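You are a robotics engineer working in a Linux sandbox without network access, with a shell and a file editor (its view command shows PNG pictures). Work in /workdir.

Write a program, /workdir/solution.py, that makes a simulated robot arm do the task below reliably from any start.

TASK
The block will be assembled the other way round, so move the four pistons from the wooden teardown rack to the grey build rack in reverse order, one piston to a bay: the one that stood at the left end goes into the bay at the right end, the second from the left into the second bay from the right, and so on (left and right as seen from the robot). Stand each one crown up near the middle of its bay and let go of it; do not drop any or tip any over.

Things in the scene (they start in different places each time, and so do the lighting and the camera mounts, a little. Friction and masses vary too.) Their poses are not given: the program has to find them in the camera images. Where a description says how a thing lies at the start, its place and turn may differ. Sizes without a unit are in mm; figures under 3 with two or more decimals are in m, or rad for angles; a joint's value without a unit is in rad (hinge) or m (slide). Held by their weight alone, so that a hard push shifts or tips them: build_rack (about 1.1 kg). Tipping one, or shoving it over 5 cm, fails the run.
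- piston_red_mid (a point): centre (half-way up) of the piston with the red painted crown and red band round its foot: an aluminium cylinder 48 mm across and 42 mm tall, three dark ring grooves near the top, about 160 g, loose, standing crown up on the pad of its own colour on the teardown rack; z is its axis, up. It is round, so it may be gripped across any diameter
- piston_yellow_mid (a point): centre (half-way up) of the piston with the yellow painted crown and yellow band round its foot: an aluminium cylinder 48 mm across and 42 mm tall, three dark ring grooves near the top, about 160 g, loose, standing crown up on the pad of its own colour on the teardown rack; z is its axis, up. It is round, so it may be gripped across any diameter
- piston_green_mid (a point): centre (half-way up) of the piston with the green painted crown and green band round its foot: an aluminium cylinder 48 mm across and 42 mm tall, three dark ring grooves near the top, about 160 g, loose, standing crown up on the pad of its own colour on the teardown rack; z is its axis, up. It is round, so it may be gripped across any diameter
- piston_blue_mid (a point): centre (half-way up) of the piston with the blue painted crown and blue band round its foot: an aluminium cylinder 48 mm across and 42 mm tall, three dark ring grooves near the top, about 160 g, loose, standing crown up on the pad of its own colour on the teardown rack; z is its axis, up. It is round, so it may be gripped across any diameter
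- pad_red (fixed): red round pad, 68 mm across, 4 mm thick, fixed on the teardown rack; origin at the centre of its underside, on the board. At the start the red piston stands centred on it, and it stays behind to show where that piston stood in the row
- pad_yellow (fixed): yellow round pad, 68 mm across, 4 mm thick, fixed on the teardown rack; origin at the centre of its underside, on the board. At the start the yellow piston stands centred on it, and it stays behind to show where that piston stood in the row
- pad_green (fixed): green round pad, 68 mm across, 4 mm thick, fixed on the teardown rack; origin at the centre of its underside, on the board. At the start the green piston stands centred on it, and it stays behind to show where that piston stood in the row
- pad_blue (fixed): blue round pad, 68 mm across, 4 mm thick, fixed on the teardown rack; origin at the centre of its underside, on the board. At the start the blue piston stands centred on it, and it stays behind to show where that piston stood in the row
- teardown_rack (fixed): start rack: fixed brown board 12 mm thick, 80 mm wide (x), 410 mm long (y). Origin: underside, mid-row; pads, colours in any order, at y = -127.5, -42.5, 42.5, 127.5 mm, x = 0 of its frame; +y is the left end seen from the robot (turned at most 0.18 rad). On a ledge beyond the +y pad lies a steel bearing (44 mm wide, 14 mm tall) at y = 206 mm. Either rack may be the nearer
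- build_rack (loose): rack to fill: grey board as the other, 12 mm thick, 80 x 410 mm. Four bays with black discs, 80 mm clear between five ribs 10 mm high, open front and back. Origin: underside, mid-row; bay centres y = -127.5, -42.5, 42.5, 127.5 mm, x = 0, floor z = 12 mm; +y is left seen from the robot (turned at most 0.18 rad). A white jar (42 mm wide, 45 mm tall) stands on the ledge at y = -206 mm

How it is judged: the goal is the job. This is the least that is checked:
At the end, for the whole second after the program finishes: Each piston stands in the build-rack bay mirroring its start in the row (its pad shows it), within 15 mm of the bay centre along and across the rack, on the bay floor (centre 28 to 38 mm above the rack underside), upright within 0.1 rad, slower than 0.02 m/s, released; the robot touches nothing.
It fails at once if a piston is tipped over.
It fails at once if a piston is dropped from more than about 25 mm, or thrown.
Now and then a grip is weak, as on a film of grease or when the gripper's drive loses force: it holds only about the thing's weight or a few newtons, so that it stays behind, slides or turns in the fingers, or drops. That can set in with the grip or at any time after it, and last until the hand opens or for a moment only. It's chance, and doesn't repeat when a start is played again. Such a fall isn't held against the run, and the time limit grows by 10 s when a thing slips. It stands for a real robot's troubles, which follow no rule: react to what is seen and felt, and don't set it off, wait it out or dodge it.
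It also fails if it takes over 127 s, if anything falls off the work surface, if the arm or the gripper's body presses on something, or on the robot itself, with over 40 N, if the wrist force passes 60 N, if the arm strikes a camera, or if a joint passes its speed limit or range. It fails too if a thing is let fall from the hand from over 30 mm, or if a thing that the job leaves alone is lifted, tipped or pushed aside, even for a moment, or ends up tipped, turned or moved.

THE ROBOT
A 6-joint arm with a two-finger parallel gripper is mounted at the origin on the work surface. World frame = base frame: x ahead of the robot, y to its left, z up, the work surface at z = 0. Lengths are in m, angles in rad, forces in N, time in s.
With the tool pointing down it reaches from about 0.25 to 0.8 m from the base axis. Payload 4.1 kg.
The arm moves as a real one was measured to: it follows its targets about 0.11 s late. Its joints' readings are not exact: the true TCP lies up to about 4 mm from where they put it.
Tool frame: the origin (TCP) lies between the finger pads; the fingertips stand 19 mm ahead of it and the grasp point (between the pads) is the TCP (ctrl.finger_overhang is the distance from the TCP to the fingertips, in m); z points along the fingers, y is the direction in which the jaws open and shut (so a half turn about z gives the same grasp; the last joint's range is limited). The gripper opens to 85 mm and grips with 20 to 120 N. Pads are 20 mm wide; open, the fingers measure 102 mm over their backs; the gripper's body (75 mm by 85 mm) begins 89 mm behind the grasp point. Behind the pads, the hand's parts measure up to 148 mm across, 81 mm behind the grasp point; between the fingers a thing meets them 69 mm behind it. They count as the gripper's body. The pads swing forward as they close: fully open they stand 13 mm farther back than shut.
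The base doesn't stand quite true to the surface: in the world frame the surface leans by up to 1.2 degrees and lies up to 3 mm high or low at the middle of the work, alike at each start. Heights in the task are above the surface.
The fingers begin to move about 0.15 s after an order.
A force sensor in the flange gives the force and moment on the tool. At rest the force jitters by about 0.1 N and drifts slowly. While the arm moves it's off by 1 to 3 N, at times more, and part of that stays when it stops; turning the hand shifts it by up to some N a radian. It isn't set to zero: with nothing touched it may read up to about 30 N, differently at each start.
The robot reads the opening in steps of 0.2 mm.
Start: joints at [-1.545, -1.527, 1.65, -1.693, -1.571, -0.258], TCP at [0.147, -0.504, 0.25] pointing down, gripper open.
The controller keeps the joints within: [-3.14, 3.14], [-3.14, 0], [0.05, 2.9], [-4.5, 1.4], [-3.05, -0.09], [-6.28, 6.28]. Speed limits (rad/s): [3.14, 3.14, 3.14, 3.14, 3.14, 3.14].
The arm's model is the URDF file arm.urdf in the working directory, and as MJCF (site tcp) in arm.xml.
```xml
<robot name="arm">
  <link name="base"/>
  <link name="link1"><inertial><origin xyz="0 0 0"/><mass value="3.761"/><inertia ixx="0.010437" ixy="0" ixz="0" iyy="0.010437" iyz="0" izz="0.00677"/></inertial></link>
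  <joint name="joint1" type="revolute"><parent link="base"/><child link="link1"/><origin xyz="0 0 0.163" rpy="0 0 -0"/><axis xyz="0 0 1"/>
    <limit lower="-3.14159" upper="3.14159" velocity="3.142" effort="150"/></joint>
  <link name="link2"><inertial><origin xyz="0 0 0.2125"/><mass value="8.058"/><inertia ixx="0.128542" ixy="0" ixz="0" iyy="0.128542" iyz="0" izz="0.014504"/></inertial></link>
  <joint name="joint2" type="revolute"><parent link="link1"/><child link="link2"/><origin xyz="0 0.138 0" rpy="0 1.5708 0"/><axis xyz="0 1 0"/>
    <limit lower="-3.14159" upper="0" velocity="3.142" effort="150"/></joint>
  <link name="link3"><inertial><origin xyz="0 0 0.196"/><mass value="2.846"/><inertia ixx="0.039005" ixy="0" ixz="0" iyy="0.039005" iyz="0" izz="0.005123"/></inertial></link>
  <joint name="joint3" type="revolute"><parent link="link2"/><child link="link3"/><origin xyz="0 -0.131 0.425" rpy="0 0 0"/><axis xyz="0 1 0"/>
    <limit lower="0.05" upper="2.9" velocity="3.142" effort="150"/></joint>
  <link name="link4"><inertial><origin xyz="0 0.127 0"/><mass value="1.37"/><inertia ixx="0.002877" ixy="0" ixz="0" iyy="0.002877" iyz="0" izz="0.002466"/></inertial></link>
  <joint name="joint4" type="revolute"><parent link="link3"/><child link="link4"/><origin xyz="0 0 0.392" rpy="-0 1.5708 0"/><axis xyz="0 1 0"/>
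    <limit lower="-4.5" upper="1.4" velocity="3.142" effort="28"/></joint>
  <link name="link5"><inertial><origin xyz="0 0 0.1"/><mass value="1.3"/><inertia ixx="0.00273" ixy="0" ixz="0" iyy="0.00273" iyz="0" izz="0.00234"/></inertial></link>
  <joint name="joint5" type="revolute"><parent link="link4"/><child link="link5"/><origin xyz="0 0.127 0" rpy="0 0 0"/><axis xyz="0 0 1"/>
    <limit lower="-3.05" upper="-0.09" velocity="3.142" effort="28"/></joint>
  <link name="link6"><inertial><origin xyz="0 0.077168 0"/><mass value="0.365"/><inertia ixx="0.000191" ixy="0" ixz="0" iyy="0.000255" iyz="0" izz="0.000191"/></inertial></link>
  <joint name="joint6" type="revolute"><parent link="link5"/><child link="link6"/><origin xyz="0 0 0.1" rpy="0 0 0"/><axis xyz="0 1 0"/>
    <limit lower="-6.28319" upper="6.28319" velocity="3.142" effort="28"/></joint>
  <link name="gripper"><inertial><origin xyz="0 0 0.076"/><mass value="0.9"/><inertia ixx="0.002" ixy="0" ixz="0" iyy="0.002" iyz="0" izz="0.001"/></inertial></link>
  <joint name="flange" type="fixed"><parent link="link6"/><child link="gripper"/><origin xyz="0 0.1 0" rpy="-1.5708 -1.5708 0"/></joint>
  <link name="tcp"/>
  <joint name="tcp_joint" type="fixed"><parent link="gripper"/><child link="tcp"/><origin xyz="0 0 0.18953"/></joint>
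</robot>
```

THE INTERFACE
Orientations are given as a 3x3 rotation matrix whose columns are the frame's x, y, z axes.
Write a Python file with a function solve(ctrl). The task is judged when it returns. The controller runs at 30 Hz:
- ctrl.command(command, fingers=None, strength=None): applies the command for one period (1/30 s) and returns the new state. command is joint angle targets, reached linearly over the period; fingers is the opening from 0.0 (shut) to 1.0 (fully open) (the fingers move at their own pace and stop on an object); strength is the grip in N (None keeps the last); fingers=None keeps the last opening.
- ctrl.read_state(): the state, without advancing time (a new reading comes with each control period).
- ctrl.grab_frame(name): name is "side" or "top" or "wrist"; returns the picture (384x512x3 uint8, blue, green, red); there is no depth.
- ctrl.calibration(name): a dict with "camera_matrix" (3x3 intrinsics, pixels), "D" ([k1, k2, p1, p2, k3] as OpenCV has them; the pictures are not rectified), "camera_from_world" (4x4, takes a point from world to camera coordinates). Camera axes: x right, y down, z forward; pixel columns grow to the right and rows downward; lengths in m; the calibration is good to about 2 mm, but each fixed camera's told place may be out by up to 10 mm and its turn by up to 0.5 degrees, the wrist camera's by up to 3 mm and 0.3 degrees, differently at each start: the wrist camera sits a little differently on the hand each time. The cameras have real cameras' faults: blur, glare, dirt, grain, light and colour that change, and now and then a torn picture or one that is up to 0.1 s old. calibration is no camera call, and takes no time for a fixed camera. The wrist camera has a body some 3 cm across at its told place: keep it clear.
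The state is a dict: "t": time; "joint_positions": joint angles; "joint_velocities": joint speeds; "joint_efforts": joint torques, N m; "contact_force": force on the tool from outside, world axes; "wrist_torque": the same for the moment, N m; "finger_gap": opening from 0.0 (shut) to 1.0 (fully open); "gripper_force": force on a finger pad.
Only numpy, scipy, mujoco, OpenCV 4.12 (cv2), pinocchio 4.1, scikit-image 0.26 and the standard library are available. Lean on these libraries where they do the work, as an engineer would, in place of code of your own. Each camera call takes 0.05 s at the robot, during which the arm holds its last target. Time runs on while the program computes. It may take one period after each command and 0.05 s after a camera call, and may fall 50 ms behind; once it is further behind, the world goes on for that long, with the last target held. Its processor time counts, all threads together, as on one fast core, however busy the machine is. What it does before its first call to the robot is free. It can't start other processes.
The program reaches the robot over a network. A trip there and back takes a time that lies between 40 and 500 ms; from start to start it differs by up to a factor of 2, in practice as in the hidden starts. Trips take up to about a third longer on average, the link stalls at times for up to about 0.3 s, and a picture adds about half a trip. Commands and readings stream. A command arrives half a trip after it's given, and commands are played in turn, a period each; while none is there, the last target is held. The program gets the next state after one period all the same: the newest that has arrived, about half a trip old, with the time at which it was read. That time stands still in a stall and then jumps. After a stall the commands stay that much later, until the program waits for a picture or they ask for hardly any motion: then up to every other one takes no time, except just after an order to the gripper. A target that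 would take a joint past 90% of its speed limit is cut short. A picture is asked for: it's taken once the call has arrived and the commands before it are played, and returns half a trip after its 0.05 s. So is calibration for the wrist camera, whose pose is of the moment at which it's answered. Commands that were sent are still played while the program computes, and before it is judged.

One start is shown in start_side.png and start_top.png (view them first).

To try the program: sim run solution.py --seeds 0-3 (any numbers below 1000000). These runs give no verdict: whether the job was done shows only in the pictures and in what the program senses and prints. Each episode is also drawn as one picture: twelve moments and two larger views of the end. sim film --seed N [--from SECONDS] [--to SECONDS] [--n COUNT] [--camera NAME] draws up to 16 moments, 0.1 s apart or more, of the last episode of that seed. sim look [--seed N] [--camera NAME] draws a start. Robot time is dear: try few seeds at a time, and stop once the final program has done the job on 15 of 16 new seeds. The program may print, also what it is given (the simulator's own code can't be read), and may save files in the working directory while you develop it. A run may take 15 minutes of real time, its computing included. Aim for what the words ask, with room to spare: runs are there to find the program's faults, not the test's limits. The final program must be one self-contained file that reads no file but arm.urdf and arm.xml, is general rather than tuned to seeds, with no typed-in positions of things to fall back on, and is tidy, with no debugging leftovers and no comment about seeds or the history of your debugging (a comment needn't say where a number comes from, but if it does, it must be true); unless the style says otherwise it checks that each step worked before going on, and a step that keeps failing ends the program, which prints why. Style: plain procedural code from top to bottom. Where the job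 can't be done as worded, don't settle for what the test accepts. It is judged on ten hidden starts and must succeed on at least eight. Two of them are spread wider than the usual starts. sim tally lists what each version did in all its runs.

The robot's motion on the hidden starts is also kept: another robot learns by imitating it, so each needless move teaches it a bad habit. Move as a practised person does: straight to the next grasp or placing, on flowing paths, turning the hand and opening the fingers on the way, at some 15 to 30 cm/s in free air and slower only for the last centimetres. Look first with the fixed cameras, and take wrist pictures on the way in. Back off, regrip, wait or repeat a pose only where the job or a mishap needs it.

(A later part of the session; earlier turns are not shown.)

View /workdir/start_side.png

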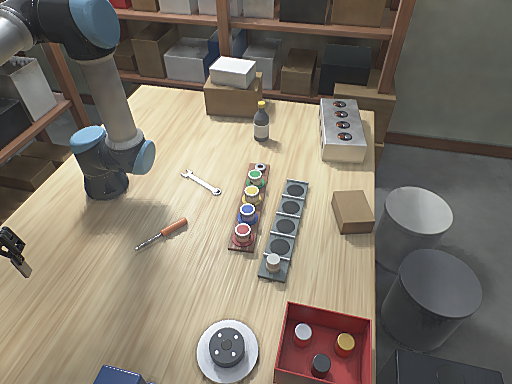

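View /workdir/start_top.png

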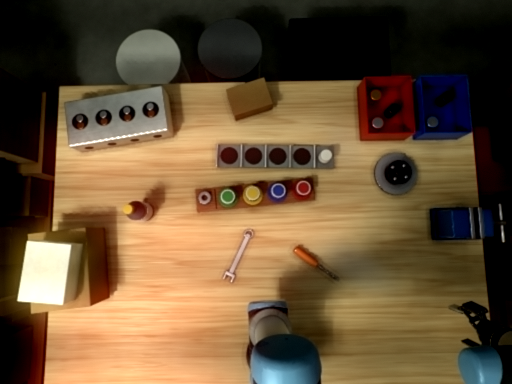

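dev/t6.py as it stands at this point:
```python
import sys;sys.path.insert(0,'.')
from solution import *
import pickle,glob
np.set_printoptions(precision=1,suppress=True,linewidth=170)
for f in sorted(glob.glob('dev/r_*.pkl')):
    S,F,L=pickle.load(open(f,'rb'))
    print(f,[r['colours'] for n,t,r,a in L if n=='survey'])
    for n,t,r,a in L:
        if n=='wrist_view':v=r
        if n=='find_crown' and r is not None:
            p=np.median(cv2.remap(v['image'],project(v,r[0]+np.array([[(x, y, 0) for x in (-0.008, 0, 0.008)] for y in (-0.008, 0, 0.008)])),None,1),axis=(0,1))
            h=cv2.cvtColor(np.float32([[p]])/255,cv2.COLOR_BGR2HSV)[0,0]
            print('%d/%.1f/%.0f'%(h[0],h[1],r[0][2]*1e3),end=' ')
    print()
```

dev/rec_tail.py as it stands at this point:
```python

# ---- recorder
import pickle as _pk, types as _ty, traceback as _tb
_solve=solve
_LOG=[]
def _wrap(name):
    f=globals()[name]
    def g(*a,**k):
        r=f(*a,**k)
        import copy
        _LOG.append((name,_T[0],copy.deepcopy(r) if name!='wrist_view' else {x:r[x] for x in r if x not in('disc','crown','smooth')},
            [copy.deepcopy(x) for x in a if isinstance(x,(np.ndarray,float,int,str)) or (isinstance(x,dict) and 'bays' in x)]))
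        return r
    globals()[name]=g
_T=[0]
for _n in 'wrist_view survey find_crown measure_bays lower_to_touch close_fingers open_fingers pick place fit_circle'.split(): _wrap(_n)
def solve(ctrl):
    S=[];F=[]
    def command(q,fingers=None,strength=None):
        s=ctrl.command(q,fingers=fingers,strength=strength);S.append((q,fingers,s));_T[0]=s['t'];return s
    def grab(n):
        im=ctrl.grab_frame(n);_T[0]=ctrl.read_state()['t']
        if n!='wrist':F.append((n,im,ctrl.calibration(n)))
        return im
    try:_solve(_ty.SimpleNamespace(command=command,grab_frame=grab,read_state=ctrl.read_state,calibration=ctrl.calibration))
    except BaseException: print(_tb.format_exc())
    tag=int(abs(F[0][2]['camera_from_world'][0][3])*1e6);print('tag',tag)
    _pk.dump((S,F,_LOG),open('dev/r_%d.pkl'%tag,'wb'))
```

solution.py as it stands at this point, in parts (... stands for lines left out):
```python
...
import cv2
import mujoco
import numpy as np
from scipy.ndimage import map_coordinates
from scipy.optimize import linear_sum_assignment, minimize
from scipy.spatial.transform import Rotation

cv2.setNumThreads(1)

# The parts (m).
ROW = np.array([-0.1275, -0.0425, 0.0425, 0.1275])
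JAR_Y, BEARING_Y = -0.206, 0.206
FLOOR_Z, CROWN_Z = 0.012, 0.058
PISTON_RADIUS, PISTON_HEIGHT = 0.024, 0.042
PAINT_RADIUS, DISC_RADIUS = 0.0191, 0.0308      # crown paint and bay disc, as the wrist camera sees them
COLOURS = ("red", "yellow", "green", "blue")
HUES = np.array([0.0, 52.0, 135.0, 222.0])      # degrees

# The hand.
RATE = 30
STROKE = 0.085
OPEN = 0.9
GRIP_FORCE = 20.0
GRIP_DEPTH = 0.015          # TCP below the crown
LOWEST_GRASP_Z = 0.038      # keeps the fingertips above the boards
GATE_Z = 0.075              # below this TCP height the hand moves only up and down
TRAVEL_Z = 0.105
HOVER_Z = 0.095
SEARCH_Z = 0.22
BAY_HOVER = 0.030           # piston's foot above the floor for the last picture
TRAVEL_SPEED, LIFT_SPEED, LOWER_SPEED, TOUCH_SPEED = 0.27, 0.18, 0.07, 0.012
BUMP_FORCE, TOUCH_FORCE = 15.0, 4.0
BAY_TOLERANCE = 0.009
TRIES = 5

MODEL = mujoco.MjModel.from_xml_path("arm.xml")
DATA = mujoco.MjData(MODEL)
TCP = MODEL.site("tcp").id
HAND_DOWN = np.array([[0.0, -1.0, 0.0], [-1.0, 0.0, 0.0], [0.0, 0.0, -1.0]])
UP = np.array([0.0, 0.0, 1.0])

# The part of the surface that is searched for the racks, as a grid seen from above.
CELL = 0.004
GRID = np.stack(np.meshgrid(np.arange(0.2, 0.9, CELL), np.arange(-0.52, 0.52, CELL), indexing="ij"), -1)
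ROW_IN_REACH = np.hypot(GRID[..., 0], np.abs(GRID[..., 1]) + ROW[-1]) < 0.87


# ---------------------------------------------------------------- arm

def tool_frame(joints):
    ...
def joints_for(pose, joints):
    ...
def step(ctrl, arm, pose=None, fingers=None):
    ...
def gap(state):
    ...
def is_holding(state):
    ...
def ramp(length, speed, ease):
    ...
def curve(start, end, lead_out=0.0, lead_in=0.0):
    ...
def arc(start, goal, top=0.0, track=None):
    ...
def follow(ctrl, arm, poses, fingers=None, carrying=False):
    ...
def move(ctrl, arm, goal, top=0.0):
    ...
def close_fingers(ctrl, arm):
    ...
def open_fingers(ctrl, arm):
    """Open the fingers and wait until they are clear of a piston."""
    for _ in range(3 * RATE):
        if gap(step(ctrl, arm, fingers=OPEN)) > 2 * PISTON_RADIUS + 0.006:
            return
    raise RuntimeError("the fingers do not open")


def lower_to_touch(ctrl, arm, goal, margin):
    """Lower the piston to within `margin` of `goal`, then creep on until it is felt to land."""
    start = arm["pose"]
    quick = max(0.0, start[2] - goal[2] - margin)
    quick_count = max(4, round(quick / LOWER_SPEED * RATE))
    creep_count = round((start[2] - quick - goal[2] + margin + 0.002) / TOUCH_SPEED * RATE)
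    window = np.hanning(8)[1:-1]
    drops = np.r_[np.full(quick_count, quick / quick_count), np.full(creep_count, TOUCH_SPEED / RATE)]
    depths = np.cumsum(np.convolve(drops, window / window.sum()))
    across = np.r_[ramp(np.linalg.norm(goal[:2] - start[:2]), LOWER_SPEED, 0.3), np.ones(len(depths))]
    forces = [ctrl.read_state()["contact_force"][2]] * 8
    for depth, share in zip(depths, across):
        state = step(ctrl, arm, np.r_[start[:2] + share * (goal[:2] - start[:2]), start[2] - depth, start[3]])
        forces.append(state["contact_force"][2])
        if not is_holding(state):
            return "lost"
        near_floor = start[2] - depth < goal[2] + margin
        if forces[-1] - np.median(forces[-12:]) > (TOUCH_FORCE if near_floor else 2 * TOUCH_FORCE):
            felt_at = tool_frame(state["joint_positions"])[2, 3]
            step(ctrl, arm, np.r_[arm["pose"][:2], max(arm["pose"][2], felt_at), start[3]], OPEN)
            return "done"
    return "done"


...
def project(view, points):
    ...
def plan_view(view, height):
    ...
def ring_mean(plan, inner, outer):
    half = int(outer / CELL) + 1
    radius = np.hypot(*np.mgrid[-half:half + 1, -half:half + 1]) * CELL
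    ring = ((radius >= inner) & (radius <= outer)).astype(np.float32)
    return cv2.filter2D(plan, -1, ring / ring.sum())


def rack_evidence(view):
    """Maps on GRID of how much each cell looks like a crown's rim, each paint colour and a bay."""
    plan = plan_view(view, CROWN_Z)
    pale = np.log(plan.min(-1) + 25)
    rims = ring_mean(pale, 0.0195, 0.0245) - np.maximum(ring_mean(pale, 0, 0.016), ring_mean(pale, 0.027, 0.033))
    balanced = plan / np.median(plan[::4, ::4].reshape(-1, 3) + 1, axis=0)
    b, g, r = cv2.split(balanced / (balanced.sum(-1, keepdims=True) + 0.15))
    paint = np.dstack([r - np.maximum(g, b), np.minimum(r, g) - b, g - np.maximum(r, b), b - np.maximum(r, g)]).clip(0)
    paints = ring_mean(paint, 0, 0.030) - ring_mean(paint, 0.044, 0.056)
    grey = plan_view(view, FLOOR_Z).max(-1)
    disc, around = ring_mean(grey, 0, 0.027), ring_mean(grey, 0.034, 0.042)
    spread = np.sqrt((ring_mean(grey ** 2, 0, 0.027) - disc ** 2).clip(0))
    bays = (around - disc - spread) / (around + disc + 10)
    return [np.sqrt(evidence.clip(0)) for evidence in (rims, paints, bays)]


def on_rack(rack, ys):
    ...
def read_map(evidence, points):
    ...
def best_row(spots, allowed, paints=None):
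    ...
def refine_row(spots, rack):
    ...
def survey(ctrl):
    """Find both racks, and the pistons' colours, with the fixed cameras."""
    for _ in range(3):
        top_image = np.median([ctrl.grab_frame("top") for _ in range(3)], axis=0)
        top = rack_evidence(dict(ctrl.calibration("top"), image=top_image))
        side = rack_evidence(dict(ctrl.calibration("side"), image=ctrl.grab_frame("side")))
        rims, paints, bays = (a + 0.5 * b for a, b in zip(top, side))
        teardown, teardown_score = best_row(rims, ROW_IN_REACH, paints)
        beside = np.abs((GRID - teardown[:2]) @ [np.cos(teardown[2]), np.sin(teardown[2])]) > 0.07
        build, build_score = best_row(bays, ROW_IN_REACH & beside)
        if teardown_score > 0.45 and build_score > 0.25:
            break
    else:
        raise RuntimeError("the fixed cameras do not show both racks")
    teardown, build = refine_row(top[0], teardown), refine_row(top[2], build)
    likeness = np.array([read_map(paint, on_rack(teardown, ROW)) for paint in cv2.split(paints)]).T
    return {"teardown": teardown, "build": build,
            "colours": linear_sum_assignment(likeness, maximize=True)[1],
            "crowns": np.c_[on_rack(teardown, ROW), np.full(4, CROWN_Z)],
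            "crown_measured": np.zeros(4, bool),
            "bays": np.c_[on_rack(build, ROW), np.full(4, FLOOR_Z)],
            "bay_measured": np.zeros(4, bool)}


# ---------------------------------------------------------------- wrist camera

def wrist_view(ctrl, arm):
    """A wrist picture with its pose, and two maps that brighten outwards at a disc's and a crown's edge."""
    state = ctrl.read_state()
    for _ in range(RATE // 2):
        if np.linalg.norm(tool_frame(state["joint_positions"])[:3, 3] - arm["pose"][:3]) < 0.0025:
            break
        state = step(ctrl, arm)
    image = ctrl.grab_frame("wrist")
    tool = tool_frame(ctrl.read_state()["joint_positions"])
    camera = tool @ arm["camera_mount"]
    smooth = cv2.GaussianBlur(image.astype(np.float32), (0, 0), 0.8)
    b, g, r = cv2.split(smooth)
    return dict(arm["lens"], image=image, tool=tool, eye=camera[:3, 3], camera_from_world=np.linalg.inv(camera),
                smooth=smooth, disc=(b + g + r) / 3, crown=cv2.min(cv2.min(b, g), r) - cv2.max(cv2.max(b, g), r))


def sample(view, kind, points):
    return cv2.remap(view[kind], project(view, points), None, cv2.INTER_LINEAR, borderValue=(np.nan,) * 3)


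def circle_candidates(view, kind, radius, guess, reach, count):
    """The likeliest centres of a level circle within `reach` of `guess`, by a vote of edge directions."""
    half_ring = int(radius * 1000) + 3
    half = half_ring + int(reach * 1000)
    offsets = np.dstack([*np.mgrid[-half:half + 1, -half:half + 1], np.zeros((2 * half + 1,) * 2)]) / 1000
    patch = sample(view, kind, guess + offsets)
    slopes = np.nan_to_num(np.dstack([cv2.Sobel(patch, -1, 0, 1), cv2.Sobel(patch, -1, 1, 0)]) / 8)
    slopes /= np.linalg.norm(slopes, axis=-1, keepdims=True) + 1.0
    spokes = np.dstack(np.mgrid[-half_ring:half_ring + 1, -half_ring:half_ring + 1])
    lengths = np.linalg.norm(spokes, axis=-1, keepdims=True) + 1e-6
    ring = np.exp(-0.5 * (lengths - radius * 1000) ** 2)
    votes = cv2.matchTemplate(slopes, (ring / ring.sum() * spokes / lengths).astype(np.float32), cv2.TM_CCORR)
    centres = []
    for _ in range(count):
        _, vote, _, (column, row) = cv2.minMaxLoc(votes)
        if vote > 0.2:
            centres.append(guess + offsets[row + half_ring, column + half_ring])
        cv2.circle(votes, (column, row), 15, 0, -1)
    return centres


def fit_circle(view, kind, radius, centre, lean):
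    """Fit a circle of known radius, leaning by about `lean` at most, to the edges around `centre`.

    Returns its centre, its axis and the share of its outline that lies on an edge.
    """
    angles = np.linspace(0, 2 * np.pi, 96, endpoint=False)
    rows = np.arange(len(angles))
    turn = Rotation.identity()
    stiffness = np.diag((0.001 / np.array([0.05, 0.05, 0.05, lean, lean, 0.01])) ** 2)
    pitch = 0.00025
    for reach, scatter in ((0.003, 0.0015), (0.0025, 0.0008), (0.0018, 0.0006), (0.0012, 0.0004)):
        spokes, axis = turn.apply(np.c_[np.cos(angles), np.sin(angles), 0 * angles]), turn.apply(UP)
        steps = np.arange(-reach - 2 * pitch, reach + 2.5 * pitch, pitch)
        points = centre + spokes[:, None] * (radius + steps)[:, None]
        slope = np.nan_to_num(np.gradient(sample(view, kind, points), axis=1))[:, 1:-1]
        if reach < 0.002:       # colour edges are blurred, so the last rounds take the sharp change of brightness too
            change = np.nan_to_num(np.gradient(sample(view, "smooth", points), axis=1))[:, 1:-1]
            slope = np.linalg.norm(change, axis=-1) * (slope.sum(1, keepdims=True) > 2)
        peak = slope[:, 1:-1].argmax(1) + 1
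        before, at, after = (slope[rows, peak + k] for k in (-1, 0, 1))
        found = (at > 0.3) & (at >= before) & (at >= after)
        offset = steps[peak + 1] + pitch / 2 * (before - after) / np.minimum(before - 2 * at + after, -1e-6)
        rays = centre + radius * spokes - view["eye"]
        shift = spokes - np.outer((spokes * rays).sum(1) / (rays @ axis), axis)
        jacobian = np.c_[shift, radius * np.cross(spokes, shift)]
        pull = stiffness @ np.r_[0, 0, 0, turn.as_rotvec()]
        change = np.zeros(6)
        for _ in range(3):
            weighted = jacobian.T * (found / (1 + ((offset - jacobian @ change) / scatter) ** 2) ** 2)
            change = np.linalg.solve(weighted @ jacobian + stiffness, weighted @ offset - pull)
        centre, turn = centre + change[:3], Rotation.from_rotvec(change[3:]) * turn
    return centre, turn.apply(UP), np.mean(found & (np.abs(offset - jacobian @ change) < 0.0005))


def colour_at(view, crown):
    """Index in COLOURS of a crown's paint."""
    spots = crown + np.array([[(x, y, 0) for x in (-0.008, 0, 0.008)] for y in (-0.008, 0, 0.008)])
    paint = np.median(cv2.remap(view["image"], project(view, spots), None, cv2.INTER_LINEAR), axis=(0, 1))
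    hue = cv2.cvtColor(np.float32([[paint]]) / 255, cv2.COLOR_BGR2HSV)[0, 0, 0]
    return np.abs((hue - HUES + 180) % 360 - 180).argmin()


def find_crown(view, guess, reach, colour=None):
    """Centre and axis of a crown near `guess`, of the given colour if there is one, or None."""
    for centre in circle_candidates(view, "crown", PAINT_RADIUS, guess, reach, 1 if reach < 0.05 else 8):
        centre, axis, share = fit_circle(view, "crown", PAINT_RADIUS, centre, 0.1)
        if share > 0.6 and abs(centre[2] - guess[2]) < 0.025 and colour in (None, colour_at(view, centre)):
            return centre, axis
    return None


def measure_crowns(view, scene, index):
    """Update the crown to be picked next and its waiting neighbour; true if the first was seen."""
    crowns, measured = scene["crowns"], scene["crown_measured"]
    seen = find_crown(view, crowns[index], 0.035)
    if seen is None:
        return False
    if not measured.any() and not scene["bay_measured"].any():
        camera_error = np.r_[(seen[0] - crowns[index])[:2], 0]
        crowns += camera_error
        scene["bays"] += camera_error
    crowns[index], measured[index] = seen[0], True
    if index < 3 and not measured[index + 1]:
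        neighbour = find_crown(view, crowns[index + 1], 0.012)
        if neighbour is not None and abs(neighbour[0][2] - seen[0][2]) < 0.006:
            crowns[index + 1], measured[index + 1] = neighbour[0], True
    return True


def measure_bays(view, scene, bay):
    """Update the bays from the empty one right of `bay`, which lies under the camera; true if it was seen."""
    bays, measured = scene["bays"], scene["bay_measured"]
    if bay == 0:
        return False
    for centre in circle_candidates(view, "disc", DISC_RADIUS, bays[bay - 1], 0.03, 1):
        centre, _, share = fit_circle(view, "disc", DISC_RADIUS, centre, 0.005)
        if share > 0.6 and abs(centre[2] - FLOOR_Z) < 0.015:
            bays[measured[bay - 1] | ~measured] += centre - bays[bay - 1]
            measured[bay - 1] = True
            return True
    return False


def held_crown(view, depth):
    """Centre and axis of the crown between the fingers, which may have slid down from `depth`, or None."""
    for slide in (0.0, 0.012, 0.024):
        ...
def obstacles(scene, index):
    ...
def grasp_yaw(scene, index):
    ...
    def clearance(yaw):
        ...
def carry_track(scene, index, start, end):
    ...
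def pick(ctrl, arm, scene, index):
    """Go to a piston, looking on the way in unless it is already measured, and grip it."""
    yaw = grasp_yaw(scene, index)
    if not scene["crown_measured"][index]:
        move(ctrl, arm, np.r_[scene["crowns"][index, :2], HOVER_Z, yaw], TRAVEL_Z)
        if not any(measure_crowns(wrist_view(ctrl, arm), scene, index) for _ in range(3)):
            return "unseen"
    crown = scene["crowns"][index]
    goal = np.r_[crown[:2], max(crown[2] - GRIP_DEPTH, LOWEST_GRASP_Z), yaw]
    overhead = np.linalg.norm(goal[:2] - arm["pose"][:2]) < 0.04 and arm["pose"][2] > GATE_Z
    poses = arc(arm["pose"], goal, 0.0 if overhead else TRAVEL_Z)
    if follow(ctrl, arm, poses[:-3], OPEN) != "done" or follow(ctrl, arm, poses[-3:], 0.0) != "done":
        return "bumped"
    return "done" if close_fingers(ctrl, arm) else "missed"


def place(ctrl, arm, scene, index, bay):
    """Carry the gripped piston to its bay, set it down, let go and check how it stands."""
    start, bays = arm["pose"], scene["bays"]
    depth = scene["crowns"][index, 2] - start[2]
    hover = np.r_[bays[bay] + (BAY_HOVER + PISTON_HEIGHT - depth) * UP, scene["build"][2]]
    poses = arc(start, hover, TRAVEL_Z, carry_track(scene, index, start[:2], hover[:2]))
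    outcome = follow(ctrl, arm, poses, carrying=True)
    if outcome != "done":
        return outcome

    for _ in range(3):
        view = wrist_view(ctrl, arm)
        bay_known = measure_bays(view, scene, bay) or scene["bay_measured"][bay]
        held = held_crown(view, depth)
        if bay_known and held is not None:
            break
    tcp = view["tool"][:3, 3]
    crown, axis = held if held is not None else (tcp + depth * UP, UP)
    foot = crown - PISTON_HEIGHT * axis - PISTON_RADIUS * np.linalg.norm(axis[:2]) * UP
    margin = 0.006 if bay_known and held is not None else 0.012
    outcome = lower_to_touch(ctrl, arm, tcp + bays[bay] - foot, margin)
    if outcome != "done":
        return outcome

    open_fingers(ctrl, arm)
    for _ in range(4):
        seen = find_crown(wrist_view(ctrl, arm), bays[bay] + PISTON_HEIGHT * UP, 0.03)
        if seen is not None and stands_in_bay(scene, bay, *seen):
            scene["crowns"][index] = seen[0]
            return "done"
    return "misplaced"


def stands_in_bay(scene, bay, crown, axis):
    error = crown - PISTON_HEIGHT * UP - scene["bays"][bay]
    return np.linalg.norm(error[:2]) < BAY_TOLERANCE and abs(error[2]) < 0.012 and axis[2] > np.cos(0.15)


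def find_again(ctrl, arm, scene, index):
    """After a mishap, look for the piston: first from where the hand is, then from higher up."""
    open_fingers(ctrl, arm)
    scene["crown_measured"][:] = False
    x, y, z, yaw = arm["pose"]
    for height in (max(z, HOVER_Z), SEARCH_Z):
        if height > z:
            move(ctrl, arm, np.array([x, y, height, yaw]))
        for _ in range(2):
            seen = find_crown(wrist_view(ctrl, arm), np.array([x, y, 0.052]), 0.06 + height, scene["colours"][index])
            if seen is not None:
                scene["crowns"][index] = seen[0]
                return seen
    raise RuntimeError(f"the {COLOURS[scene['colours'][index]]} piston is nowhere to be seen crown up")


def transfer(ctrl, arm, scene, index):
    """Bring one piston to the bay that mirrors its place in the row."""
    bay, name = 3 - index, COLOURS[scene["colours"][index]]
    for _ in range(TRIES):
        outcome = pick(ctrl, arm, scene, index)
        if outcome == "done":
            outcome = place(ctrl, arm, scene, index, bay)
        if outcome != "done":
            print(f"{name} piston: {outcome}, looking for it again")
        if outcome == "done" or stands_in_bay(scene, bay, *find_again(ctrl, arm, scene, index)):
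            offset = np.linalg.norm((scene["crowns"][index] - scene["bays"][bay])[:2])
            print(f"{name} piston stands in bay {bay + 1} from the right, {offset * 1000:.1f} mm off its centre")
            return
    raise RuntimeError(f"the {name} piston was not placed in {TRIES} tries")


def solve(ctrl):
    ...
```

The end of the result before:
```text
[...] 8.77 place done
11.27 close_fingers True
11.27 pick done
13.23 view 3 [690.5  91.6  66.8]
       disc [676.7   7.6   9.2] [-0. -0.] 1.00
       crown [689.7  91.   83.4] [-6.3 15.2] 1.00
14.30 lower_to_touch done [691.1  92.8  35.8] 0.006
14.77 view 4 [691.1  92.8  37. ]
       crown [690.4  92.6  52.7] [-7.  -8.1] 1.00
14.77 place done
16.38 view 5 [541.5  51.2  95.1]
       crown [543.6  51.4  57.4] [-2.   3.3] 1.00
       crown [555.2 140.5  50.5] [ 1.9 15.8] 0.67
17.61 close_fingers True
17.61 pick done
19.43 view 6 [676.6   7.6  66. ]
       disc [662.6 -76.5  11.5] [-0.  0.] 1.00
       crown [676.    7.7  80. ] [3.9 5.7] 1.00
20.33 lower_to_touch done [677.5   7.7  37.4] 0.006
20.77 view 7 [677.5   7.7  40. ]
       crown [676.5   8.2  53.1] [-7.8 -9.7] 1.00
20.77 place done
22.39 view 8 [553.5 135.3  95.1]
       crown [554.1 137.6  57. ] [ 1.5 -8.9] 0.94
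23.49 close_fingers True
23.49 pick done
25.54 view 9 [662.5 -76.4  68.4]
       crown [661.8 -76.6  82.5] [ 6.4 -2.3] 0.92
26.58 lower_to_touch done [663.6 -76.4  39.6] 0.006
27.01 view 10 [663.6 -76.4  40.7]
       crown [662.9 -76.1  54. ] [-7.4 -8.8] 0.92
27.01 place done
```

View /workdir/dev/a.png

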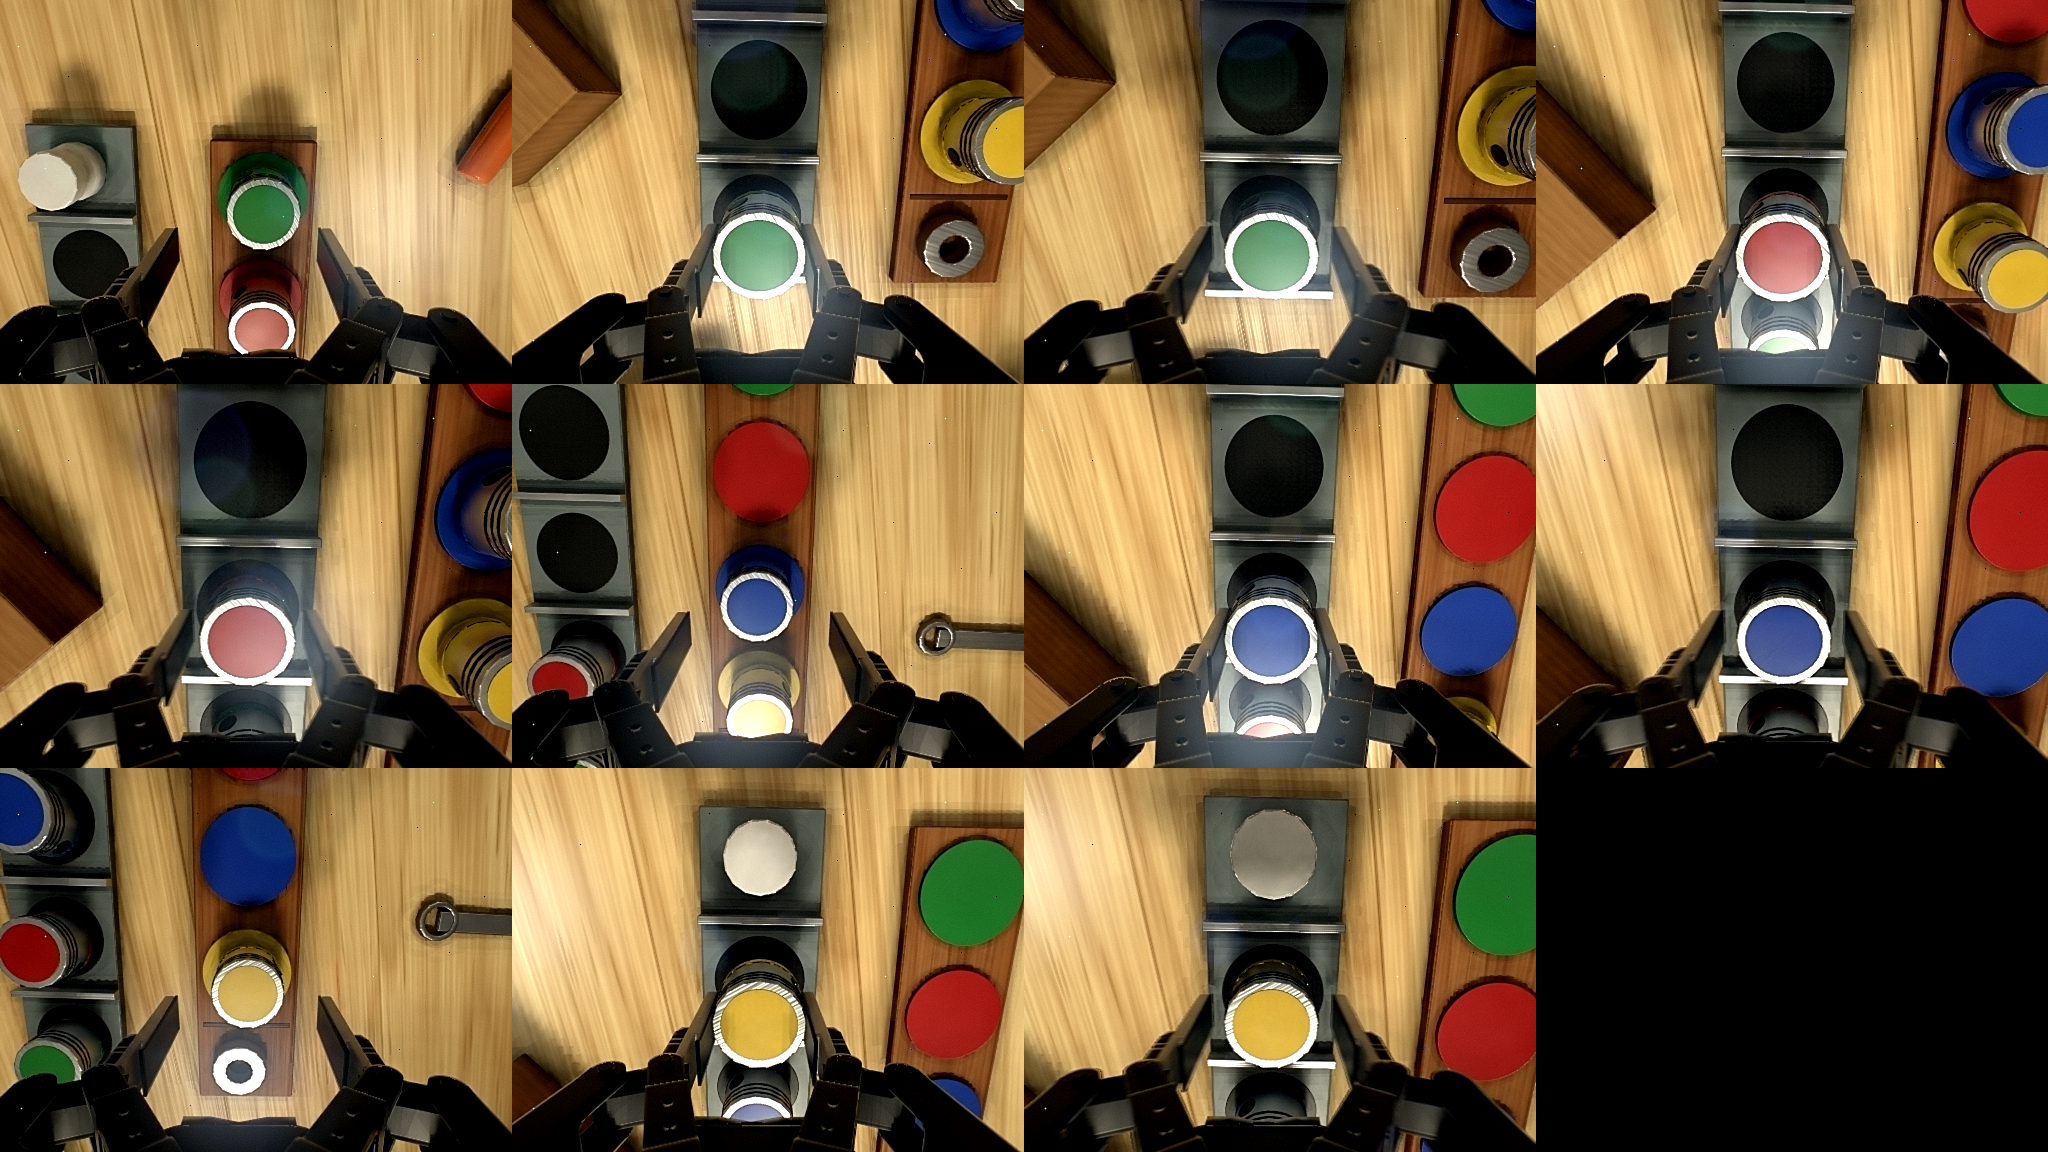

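```bash
cd /workdir; python3 - <<'E'
import re
s=open('solution.py').read()
def sub(a,b):
    global s
    assert s.count(a)==1,(s.count(a),a); s=s.replace(a,b)
def func(name,new):
    global s
    m=re.search(r'^def %s\(.*?(?=\n\n\n)'%name,s,re.S|re.M); s=s[:m.start()]+new.strip('\n')+s[m.end():]
sub("FLOOR_Z, CROWN_Z = 0.012, 0.058","FLOOR_Z, CROWN_Z = 0.012, 0.058")
sub('''PAINT_RADIUS, DISC_RADIUS = 0.0191, 0.0308      # crown paint and bay disc, as the wrist camera sees them
''','''RADII = {"paint": 0.0191, "rim": 0.0230, "disc": 0.0308}    # crown paint, crown rim and bay disc, from wrist pictures
''')
sub("HUES = np.array([0.0, 52.0, 135.0, 222.0])      # degrees","HUES = np.array([0.0, 52.0, 130.0, 224.0])                  # degrees")
sub("0.27, 0.18, 0.07, 0.012","0.27, 0.18, 0.08, 0.010")
sub("15.0, 4.0","15.0, 3.0")
sub("BAY_TOLERANCE = 0.009","BAY_TOLERANCE = 0.008")
sub("TRIES = 5","TRIES = 6")
sub('''UP = np.array([0.0, 0.0, 1.0])
''','''UP = np.array([0.0, 0.0, 1.0])
LEVEL = [Rotation.identity()]
LEANING = [Rotation.from_rotvec([0.3 * np.cos(a), 0.3 * np.sin(a), 0]) for a in np.arange(8) * np.pi / 4]
''')
func('follow','''
def follow(ctrl, arm, poses, fingers=None, carrying=False, brake_on_slip=False):
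    """Play a move. Returns "done", or stops early and returns "bumped", "lost" or "slipping"."""
    forces, grips = [], []
    for k, pose in enumerate(poses):
        state = step(ctrl, arm, pose, fingers)
        forces.append(state["contact_force"])
        grips.append(state["gripper_force"])
        if k > 12 and np.linalg.norm(forces[-1] - np.median(forces[-12:], axis=0)) > BUMP_FORCE:
            return "bumped"
        slipping = brake_on_slip and k < len(poses) - RATE // 2 and grips[-1] < 0.7 * np.median(grips)
        if slipping or carrying and not is_holding(state):
            for index in k + np.cumsum(np.linspace(0.85, 0.1, 7)):
                pose = np.array([np.interp(index, np.arange(len(poses)), axis) for axis in poses.T])
                state = step(ctrl, arm, pose, None if slipping else OPEN)
            return "slipping" if slipping and is_holding(state) else "lost"
    return "done"
''')
func('lower_to_touch','''
def lower_to_touch(ctrl, arm, place, highest, lowest):
    """Lower the piston onto `place`, ever slower down to TCP height `highest`, until it is felt to land.

    A weak grip passes on too little force to feel, so reaching `lowest` counts as landed too.
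    """
    start = arm["pose"]
    heights = [start[2]]
    while heights[-1] > lowest:
        speed = min(TOUCH_SPEED + 5.0 * max(0.0, heights[-1] - highest), LOWER_SPEED, 0.015 * len(heights))
        heights.append(heights[-1] - speed / RATE)
    across = np.r_[ramp(np.linalg.norm(place - start[:2]), LOWER_SPEED, 0.3), np.ones(len(heights))]
    forces = [ctrl.read_state()["contact_force"][2]] * 8
    for height, share in zip(heights[1:], across):
        state = step(ctrl, arm, np.r_[start[:2] + share * (place - start[:2]), height, start[3]])
        forces.append(state["contact_force"][2])
        felt_at = tool_frame(state["joint_positions"])[2, 3]
        if not is_holding(state):
            return "lost"
        if forces[-1] - np.median(forces[-12:]) > TOUCH_FORCE * (1 if felt_at < highest + 0.003 else 3):
            step(ctrl, arm, np.r_[arm["pose"][:2], max(height, felt_at), start[3]], OPEN)
            break
    return "done"
''')
sub('''    balanced = plan / np.median(plan[::4, ::4].reshape(-1, 3) + 1, axis=0)
    b, g, r = cv2.split(balanced / (balanced.sum(-1, keepdims=True) + 0.15))
    paint = np.dstack([r - np.maximum(g, b), np.minimum(r, g) - b, g - np.maximum(r, b), b - np.maximum(r, g)]).clip(0)
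    paints = ring_mean(paint, 0, 0.030) - ring_mean(paint, 0.044, 0.056)
''','''    hue, saturation, value = cv2.split(cv2.cvtColor(plan, cv2.COLOR_BGR2HSV))
    paint = (saturation * value / (value + 30))[..., None] * (1 - hue_distances(hue) / [20, 20, 55, 35]).clip(0)
    paints = ring_mean(paint.astype(np.float32), 0, 0.020) - ring_mean(paint.astype(np.float32), 0.044, 0.056)
''')
sub('''def rack_evidence(view):''','''def hue_distances(hue):
    return np.abs((np.subtract.outer(hue, HUES) + 180) % 360 - 180)


def rack_evidence(view):''')
sub('''            "bay_measured": np.zeros(4, bool)}''','''            "bay_measured": np.zeros(4, bool),
            "aligned": False}''')
sub('''"""A wrist picture with its pose, and two maps that brighten outwards at a disc's and a crown's edge."""''','''"""A wrist picture with its pose and, for each circle in RADII, a map that rises outwards at its edge."""''')
sub('''smooth=smooth, disc=(b + g + r) / 3, crown=cv2.min(cv2.min(b, g), r) - cv2.max(cv2.max(b, g), r))''',
'''smooth=smooth, disc=20 * np.sqrt((b + g + r) / 3 + 3), rim=-(b + g + r) / 3,
                paint=cv2.min(cv2.min(b, g), r) - cv2.max(cv2.max(b, g), r))''')
sub('''def circle_candidates(view, kind, radius, guess, reach, count):
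    """The likeliest centres of a level circle within `reach` of `guess`, by a vote of edge directions."""
''','''def circle_candidates(view, kind, guess, turn, reach, count):
    """The likeliest centres of a circle, leaning by `turn`, within `reach` of `guess`: a vote of edge directions."""
    radius = RADII[kind]
''')
sub('''    patch = sample(view, kind, guess + offsets)''','''    offsets = offsets @ turn.as_matrix().T
    patch = sample(view, kind, guess + offsets)''')
sub('''def fit_circle(view, kind, radius, centre, lean):
    """Fit a circle of known radius, leaning by about `lean` at most, to the edges around `centre`.
''','''def fit_circle(view, kind, centre, turn):
    """Fit a circle of known radius to the edges around `centre`; a crown may lean, a bay's disc is level.
''')
sub('''    turn = Rotation.identity()
    stiffness''','''    radius, lean = RADII[kind], 0.005 if kind == "disc" else 0.2
    stiffness''')
sub('''            change = np.nan_to_num(np.gradient(sample(view, "smooth", points), axis=1))[:, 1:-1]
            slope = np.linalg.norm(change, axis=-1) *''','''            colour_slope = np.nan_to_num(np.gradient(sample(view, "smooth", points), axis=1))[:, 1:-1]
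            slope = np.linalg.norm(colour_slope, axis=-1) *''')
sub("(at > 0.3)","(at > 0.1)")
func('colour_at','''
def colour_at(view, crown):
    """Index in COLOURS of a crown's paint, or None if it looks white."""
    spots = crown + np.array([[(x, y, 0) for x in (-0.008, 0, 0.008)] for y in (-0.008, 0, 0.008)])
    paint = np.median(sample(view, "smooth", spots), axis=(0, 1))
    hue, saturation, _ = cv2.cvtColor(np.float32([[paint]]), cv2.COLOR_BGR2HSV)[0, 0]
    return hue_distances(hue).argmin() if saturation > 0.25 else None
''')
func('find_crown','''
def find_crown(view, guesses, reach):
    """Centre and axis of the crown near one of `guesses`, or None; in glare its rim stands in for its paint."""
    for kind, turns in (("paint", LEVEL), ("paint", LEANING), ("rim", LEVEL)):
        for guess in guesses:
            for centre, axis in circles(view, kind, guess, turns, reach):
                return centre, axis
    return None
''')
sub('''def colour_at(''','''def circles(view, kind, guess, turns, reach, count=1):
    """Yield the centre and axis of each well-fitting circle near `guess`."""
    for turn in turns:
        for candidate in circle_candidates(view, kind, guess, turn, reach, count):
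            centre, axis, share = fit_circle(view, kind, candidate, turn)
            if share > 0.62 and abs(centre[2] - guess[2]) < 0.02 and axis[2] > np.cos(0.7):
                yield centre, axis


def colour_at(''')
func('measure_crowns','''
def note_crown(view, scene, index, crown):
    scene["crowns"][index], scene["crown_measured"][index] = crown, True
    colour = colour_at(view, crown)
    if colour is not None:
        scene["colours"][index] = colour


def measure_crowns(view, scene, index):
    """Update the crown to be picked next and its waiting neighbour; true if the first was seen."""
    seen = find_crown(view, [scene["crowns"][index]], 0.035)
    if seen is None:
        return False
    crown, axis = seen
    if not scene["aligned"]:
        fixed_camera_error = np.r_[(crown - scene["crowns"][index])[:2], 0]
        scene["crowns"] += fixed_camera_error
        scene["bays"] += fixed_camera_error
        scene["aligned"] = True
    note_crown(view, scene, index, crown)
    if axis[2] < np.cos(0.12):      # aim at the middle of a leaning piston
        scene["crowns"][index, :2] -= PISTON_HEIGHT / 2 * axis[:2]
    elif index < 3:
        for neighbour, _ in circles(view, "paint", scene["crowns"][index + 1], LEVEL, 0.012):
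            if abs(neighbour[2] - crown[2]) < 0.008:
                ray = neighbour - view["eye"]
                note_crown(view, scene, index + 1, view["eye"] + ray * (crown[2] - view["eye"][2]) / ray[2])
    return True
''')
func('measure_bays','''
def measure_bays(view, scene, bay):
    """Update the bays from the empty one right of `bay`, which lies under the camera; true if it was seen."""
    bays, measured = scene["bays"], scene["bay_measured"]
    if bay > 0:
        for centre, _ in circles(view, "disc", bays[bay - 1], LEVEL, 0.03):
            # A bay seen before tells how far the whole rack has moved; a new one corrects only those not yet seen.
            bays[measured[bay - 1] | ~measured] += centre - bays[bay - 1]
            measured[bay - 1] = True
            return True
    return False
''')
m=re.search(r'^def held_crown\(.*?\n\n\n',s,re.S|re.M); s=s[:m.start()]+s[m.end():]
func('place','''
def carry(ctrl, arm, scene, index, hover):
    """Carry the gripped piston to `hover`. When the grip slackens, brake, so that a fall is straight down."""
    for brake_on_slip in (True, False):
        track = carry_track(scene, index, arm["pose"][:2], hover[:2])
        outcome = follow(ctrl, arm, arc(arm["pose"], hover, TRAVEL_Z, track), None, True, brake_on_slip)
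        if outcome != "slipping":
            break
    return outcome


def place(ctrl, arm, scene, index, bay):
    """Carry the gripped piston to its bay, set it down, let go and check how it stands."""
    bays = scene["bays"]
    depth = scene["crowns"][index, 2] - arm["pose"][2]
    hover = np.r_[bays[bay] + (BAY_HOVER + PISTON_HEIGHT - depth) * UP, scene["build"][2]]
    outcome = carry(ctrl, arm, scene, index, hover)
    if outcome != "done":
        return outcome

    for _ in range(3):
        view = wrist_view(ctrl, arm)
        tcp = view["tool"][:3, 3]
        bay_known = measure_bays(view, scene, bay) or scene["bay_measured"][bay]
        held = find_crown(view, [tcp + (depth - slide) * UP for slide in (0.0, 0.012, 0.024)], 0.012)
        if bay_known and held is not None:
            break
    crown, axis = held if held is not None else (tcp + depth * UP, UP)
    foot = crown - PISTON_HEIGHT * axis - PISTON_RADIUS * np.linalg.norm(axis[:2]) * UP
    landing = tcp + bays[bay] - foot
    margin = 0.004 if bay_known and held is not None else 0.010
    highest = max(landing[2] + margin, FLOOR_Z + PISTON_HEIGHT - depth)
    outcome = lower_to_touch(ctrl, arm, landing[:2], highest, landing[2] - margin - 0.004)
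    if outcome != "done":
        return outcome

    open_fingers(ctrl, arm)
    for _ in range(4):
        view = wrist_view(ctrl, arm)
        measure_bays(view, scene, bay)
        seen = find_crown(view, [bays[bay] + PISTON_HEIGHT * UP], 0.03)
        if seen is not None and stands_in_bay(scene, bay, *seen):
            scene["crowns"][index] = seen[0]
            return "done"
    return "misplaced"
''')
func('find_again','''
def find_again(ctrl, arm, scene, index):
    """After a mishap, look for the piston's colour: first from where the hand is, then from higher up."""
    open_fingers(ctrl, arm)
    scene["crown_measured"][:] = False
    x, y, z, yaw = arm["pose"]
    for height, turns in ((max(z, HOVER_Z), LEVEL + LEANING), (SEARCH_Z, LEVEL), (SEARCH_Z, LEVEL + LEANING)):
        if height > arm["pose"][2] + 0.001:
            move(ctrl, arm, np.array([x, y, height, yaw]))
        view = wrist_view(ctrl, arm)
        for crown, axis in circles(view, "paint", np.array([x, y, 0.052]), turns, 0.03 + height, 5):
            if colour_at(view, crown) == scene["colours"][index]:
                scene["crowns"][index] = crown
                return crown, axis
    raise RuntimeError(f"the {COLOURS[scene['colours'][index]]} piston is nowhere to be seen crown up")
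''')
sub('''    bay, name = 3 - index, COLOURS[scene["colours"][index]]
''','''    bay = 3 - index
''')
sub('''        if outcome != "done":
            print(f"{name}''','''        name = COLOURS[scene["colours"][index]]
        if outcome != "done":
            print(f"{name}''')
open('solution.py','w').write(s)
E
sed -i "s/not in('disc','crown','smooth')/not in('disc','paint','rim','smooth')/" dev/rec_tail.py
cat > dev/t7.py <<'E'
import sys;sys.path.insert(0,'.')
import solution as so
from solution import *
import pickle,glob,types,time
np.set_printoptions(precision=1,suppress=True,linewidth=170)
def mk(v):
    q=np.zeros(6);tf=so.tool_frame;so.tool_frame=lambda j:v['tool']
    r=wrist_view(types.SimpleNamespace(grab_frame=lambda n:v['image'],read_state=lambda:dict(joint_positions=q)),dict(lens=v,pose=v['tool'][:3,3],camera_mount=np.linalg.inv(v['camera_from_world']@v['tool'])))
    so.tool_frame=tf;return r
if __name__=='__main__':
  for f in sorted(glob.glob('dev/r_*.pkl')):
    S,F,L=pickle.load(open(f,'rb'))
    it=iter(F);cal={n:c for n,i,c in F}
    sc=survey(types.SimpleNamespace(grab_frame=lambda n:next(it)[1],calibration=cal.get))
    old=[r for n,t,r,a in L if n=='survey'][0]
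    e=[rack_evidence(dict(c,image=i)) for n,i,c in F[2:4]];rims,paints,bays=(a+.5*b for a,b in zip(*e))
    o=[]
    for m,p,k in((rims,paints,'teardown'),(bays,None,'build')):
        far=np.linalg.norm(GRID-sc[k][:2],axis=-1)>.05
        o+=['%.2f/%.2f'%(best_row(m,ROW_IN_REACH,p)[1],best_row(m,ROW_IN_REACH&far,p)[1])]
    print(f,sc['colours'],old['colours'],o,(sc['teardown']-old['teardown'])*1e3)
    for n,t,r,a in L:
        if n=='wrist_view':v=mk(r)
        if n=='fit_circle' and r[2]>.55:
            for kind in (['disc'] if a[0]=='disc' else ['paint','rim']):
                c=circle_candidates(v,kind,r[0]+[.003,.003,.003],LEVEL[0],.02,1)
                if not c:print(kind[0]+':none',end=' ');continue
                c,ax,sh=fit_circle(v,kind,c[0],LEVEL[0]);print('%s:%.0f/%.0f/%.0f'%(kind[0],(c[2]-r[0][2])*1e3,np.linalg.norm(ax[:2])*100,sh*100),end=' ')
    print()
E
python3 dev/t7.py
```

```text
dev/r_18671.pkl [0 1 3 2] [0 1 3 2] ['1.39/1.09', '0.97/0.74'] [-0.  -0.   0.3]
p:0/1/100 r:1/2/95 d:0/0/100 p:-0/1/100 r:15/15/23 p:-0/2/100 r:0/5/96 p:-0/2/86 r:1/5/92 p:-0/2/77 r:-0/3/65 p:-0/5/85 r:2/7/93 p:-0/3/82 r:2/5/96 p:0/2/72 r:2/5/68 d:0/0/99 p:-0/6/84 r:1/6/75 p:0/2/83 r:-0/4/96 p:-0/1/100 r:1/1/99 p:-0/2/100 r:2/2/97 p:0/5/71 r:1/5/69 d:0/0/100 p:-0/1/100 r:-1/7/76 p:-0/1/100 r:0/6/94 p:-0/1/100 r:-0/7/73 p:-0/1/100 r:-0/5/95 
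dev/r_23545.pkl [2 0 3 1] [2 0 3 1] ['1.74/1.46', '1.04/0.78'] [0. 0. 0.]
p:-0/1/100 r:-3/2/95 p:0/0/81 r:2/1/83 d:0/0/100 p:0/2/100 r:-3/2/94 p:-0/1/100 r:-0/0/88 d:0/0/100 p:0/2/100 r:-3/2/97 p:-0/1/100 r:-1/1/91 p:-0/1/100 r:-2/1/100 p:-0/1/67 r:6/0/73 d:-0/0/100 p:0/1/100 r:-3/2/95 p:0/1/100 r:-1/1/95 p:-0/1/94 r:-4/2/99 p:0/1/92 r:-4/2/95 p:0/1/92 r:-2/1/97 
dev/r_35471.pkl [0 2 1 3] [0 2 1 3] ['1.38/1.03', '0.84/0.72'] [0. 0. 0.]
p:-0/3/100 r:5/2/99 p:-0/2/89 r:7/7/72 d:0/0/100 p:0/3/100 r:0/9/78 p:-0/3/100 r:3/10/75 d:0/0/99 p:0/3/100 r:-0/10/81 p:-0/3/100 r:4/7/90 p:-0/3/100 r:3/9/91 p:0/1/84 r:8/2/69 d:0/0/100 p:0/4/100 r:-2/11/81 p:-0/4/100 r:4/1/76 p:0/3/100 r:-1/11/85 p:-0/2/100 r:1/7/85 
dev/r_36549.pkl [1 3 0 2] [2 3 0 1] ['1.58/1.34', '1.05/0.79'] [-0.   0.1 -0.1]
p:-0/1/92 r:-2/7/82 p:0/1/98 r:-4/6/96 p:-0/0/98 r:-5/5/94 p:-0/3/72 r:-0/2/80 p:0/2/100 r:1/2/97 p:0/2/96 r:3/1/91 p:-1/2/90 r:-10/6/93 p:-0/2/94 r:21/18/33 p:1/2/98 r:1/3/92 p:0/1/98 r:-0/1/89 p:0/4/91 r:-10/6/95 p:0/1/98 r:22/17/31 p:-6/7/49 r:4/3/48 
dev/r_40650.pkl [0 3 1 2] [0 3 1 2] ['1.56/1.16', '0.98/0.75'] [0. 0. 0.]
p:0/1/100 r:-2/2/98 p:-1/3/64 r:-1/2/55 d:-0/0/100 p:-0/1/92 r:-3/3/75 p:0/2/100 r:-1/2/95 d:-0/0/98 p:-0/1/93 r:-1/1/73 p:-0/2/100 r:-1/3/91 p:-0/1/97 r:-5/3/95 p:-2/10/61 r:-2/2/58 d:-0/0/100 p:0/0/77 r:-5/2/78 p:-0/1/98 r:-3/3/90 p:-0/1/95 r:-4/3/83 p:-0/2/100 r:-2/3/94 
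dev/r_43100.pkl [2 3 1 0] [2 3 1 0] ['1.29/0.97', '0.63/0.50'] [0. 0. 0.]
p:-1/2/98 r:-3/2/95 d:0/0/66 p:9/18/64 r:-3/1/94 p:-0/3/100 r:-1/1/83 p:0/1/100 r:-2/1/95 d:-0/0/78 p:0/2/100 r:-2/1/92 p:-0/2/100 r:-2/1/89 p:-0/2/78 r:-5/3/93 d:0/0/75 p:-0/2/84 r:-4/2/89 p:0/2/93 r:-2/1/86 p:-0/2/100 r:-3/0/97 p:-0/1/100 r:-3/1/93 p:-0/1/99 r:-2/1/94 
dev/r_45669.pkl [3 2 1 0] [3 2 1 0] ['1.55/1.15', '1.10/0.84'] [0. 0. 0.]
p:0/1/100 r:0/6/95 p:0/2/60 r:1/13/52 d:-0/0/100 p:0/2/100 r:-1/11/47 p:0/1/100 r:-1/6/77 d:-0/0/100 p:-0/1/100 r:-2/10/65 p:-0/1/100 r:-1/4/76 p:0/1/79 r:-1/7/95 d:-0/0/100 p:-0/2/86 r:-4/12/61 p:-0/3/89 r:-0/5/71 p:-0/1/100 r:1/3/95 p:-0/1/96 r:-2/10/59 p:-0/1/100 r:0/6/67 
dev/r_60383.pkl [1 0 3 2] [1 0 3 2] ['1.02/1.00', '0.68/0.51'] [0. 0. 0.]
p:0/2/100 r:2/7/62 p:-0/1/100 r:0/2/98 d:0/0/100 p:0/1/97 r:12/20/31 p:0/2/100 r:-2/7/64 d:-0/0/100 p:0/1/96 r:-2/8/77 p:-0/1/100 r:-2/1/91 p:-0/2/100 r:-1/2/96 p:0/2/68 r:-1/3/65 p:-0/2/100 r:-0/5/78 p:0/1/100 r:-1/2/95 d:-0/0/100 p:0/1/90 r:-3/9/77 p:-0/2/100 r:-2/2/83 p:-0/3/94 r:-2/1/92 p:0/0/74 r:-2/8/73 p:-0/2/96 r:-2/2/80
```

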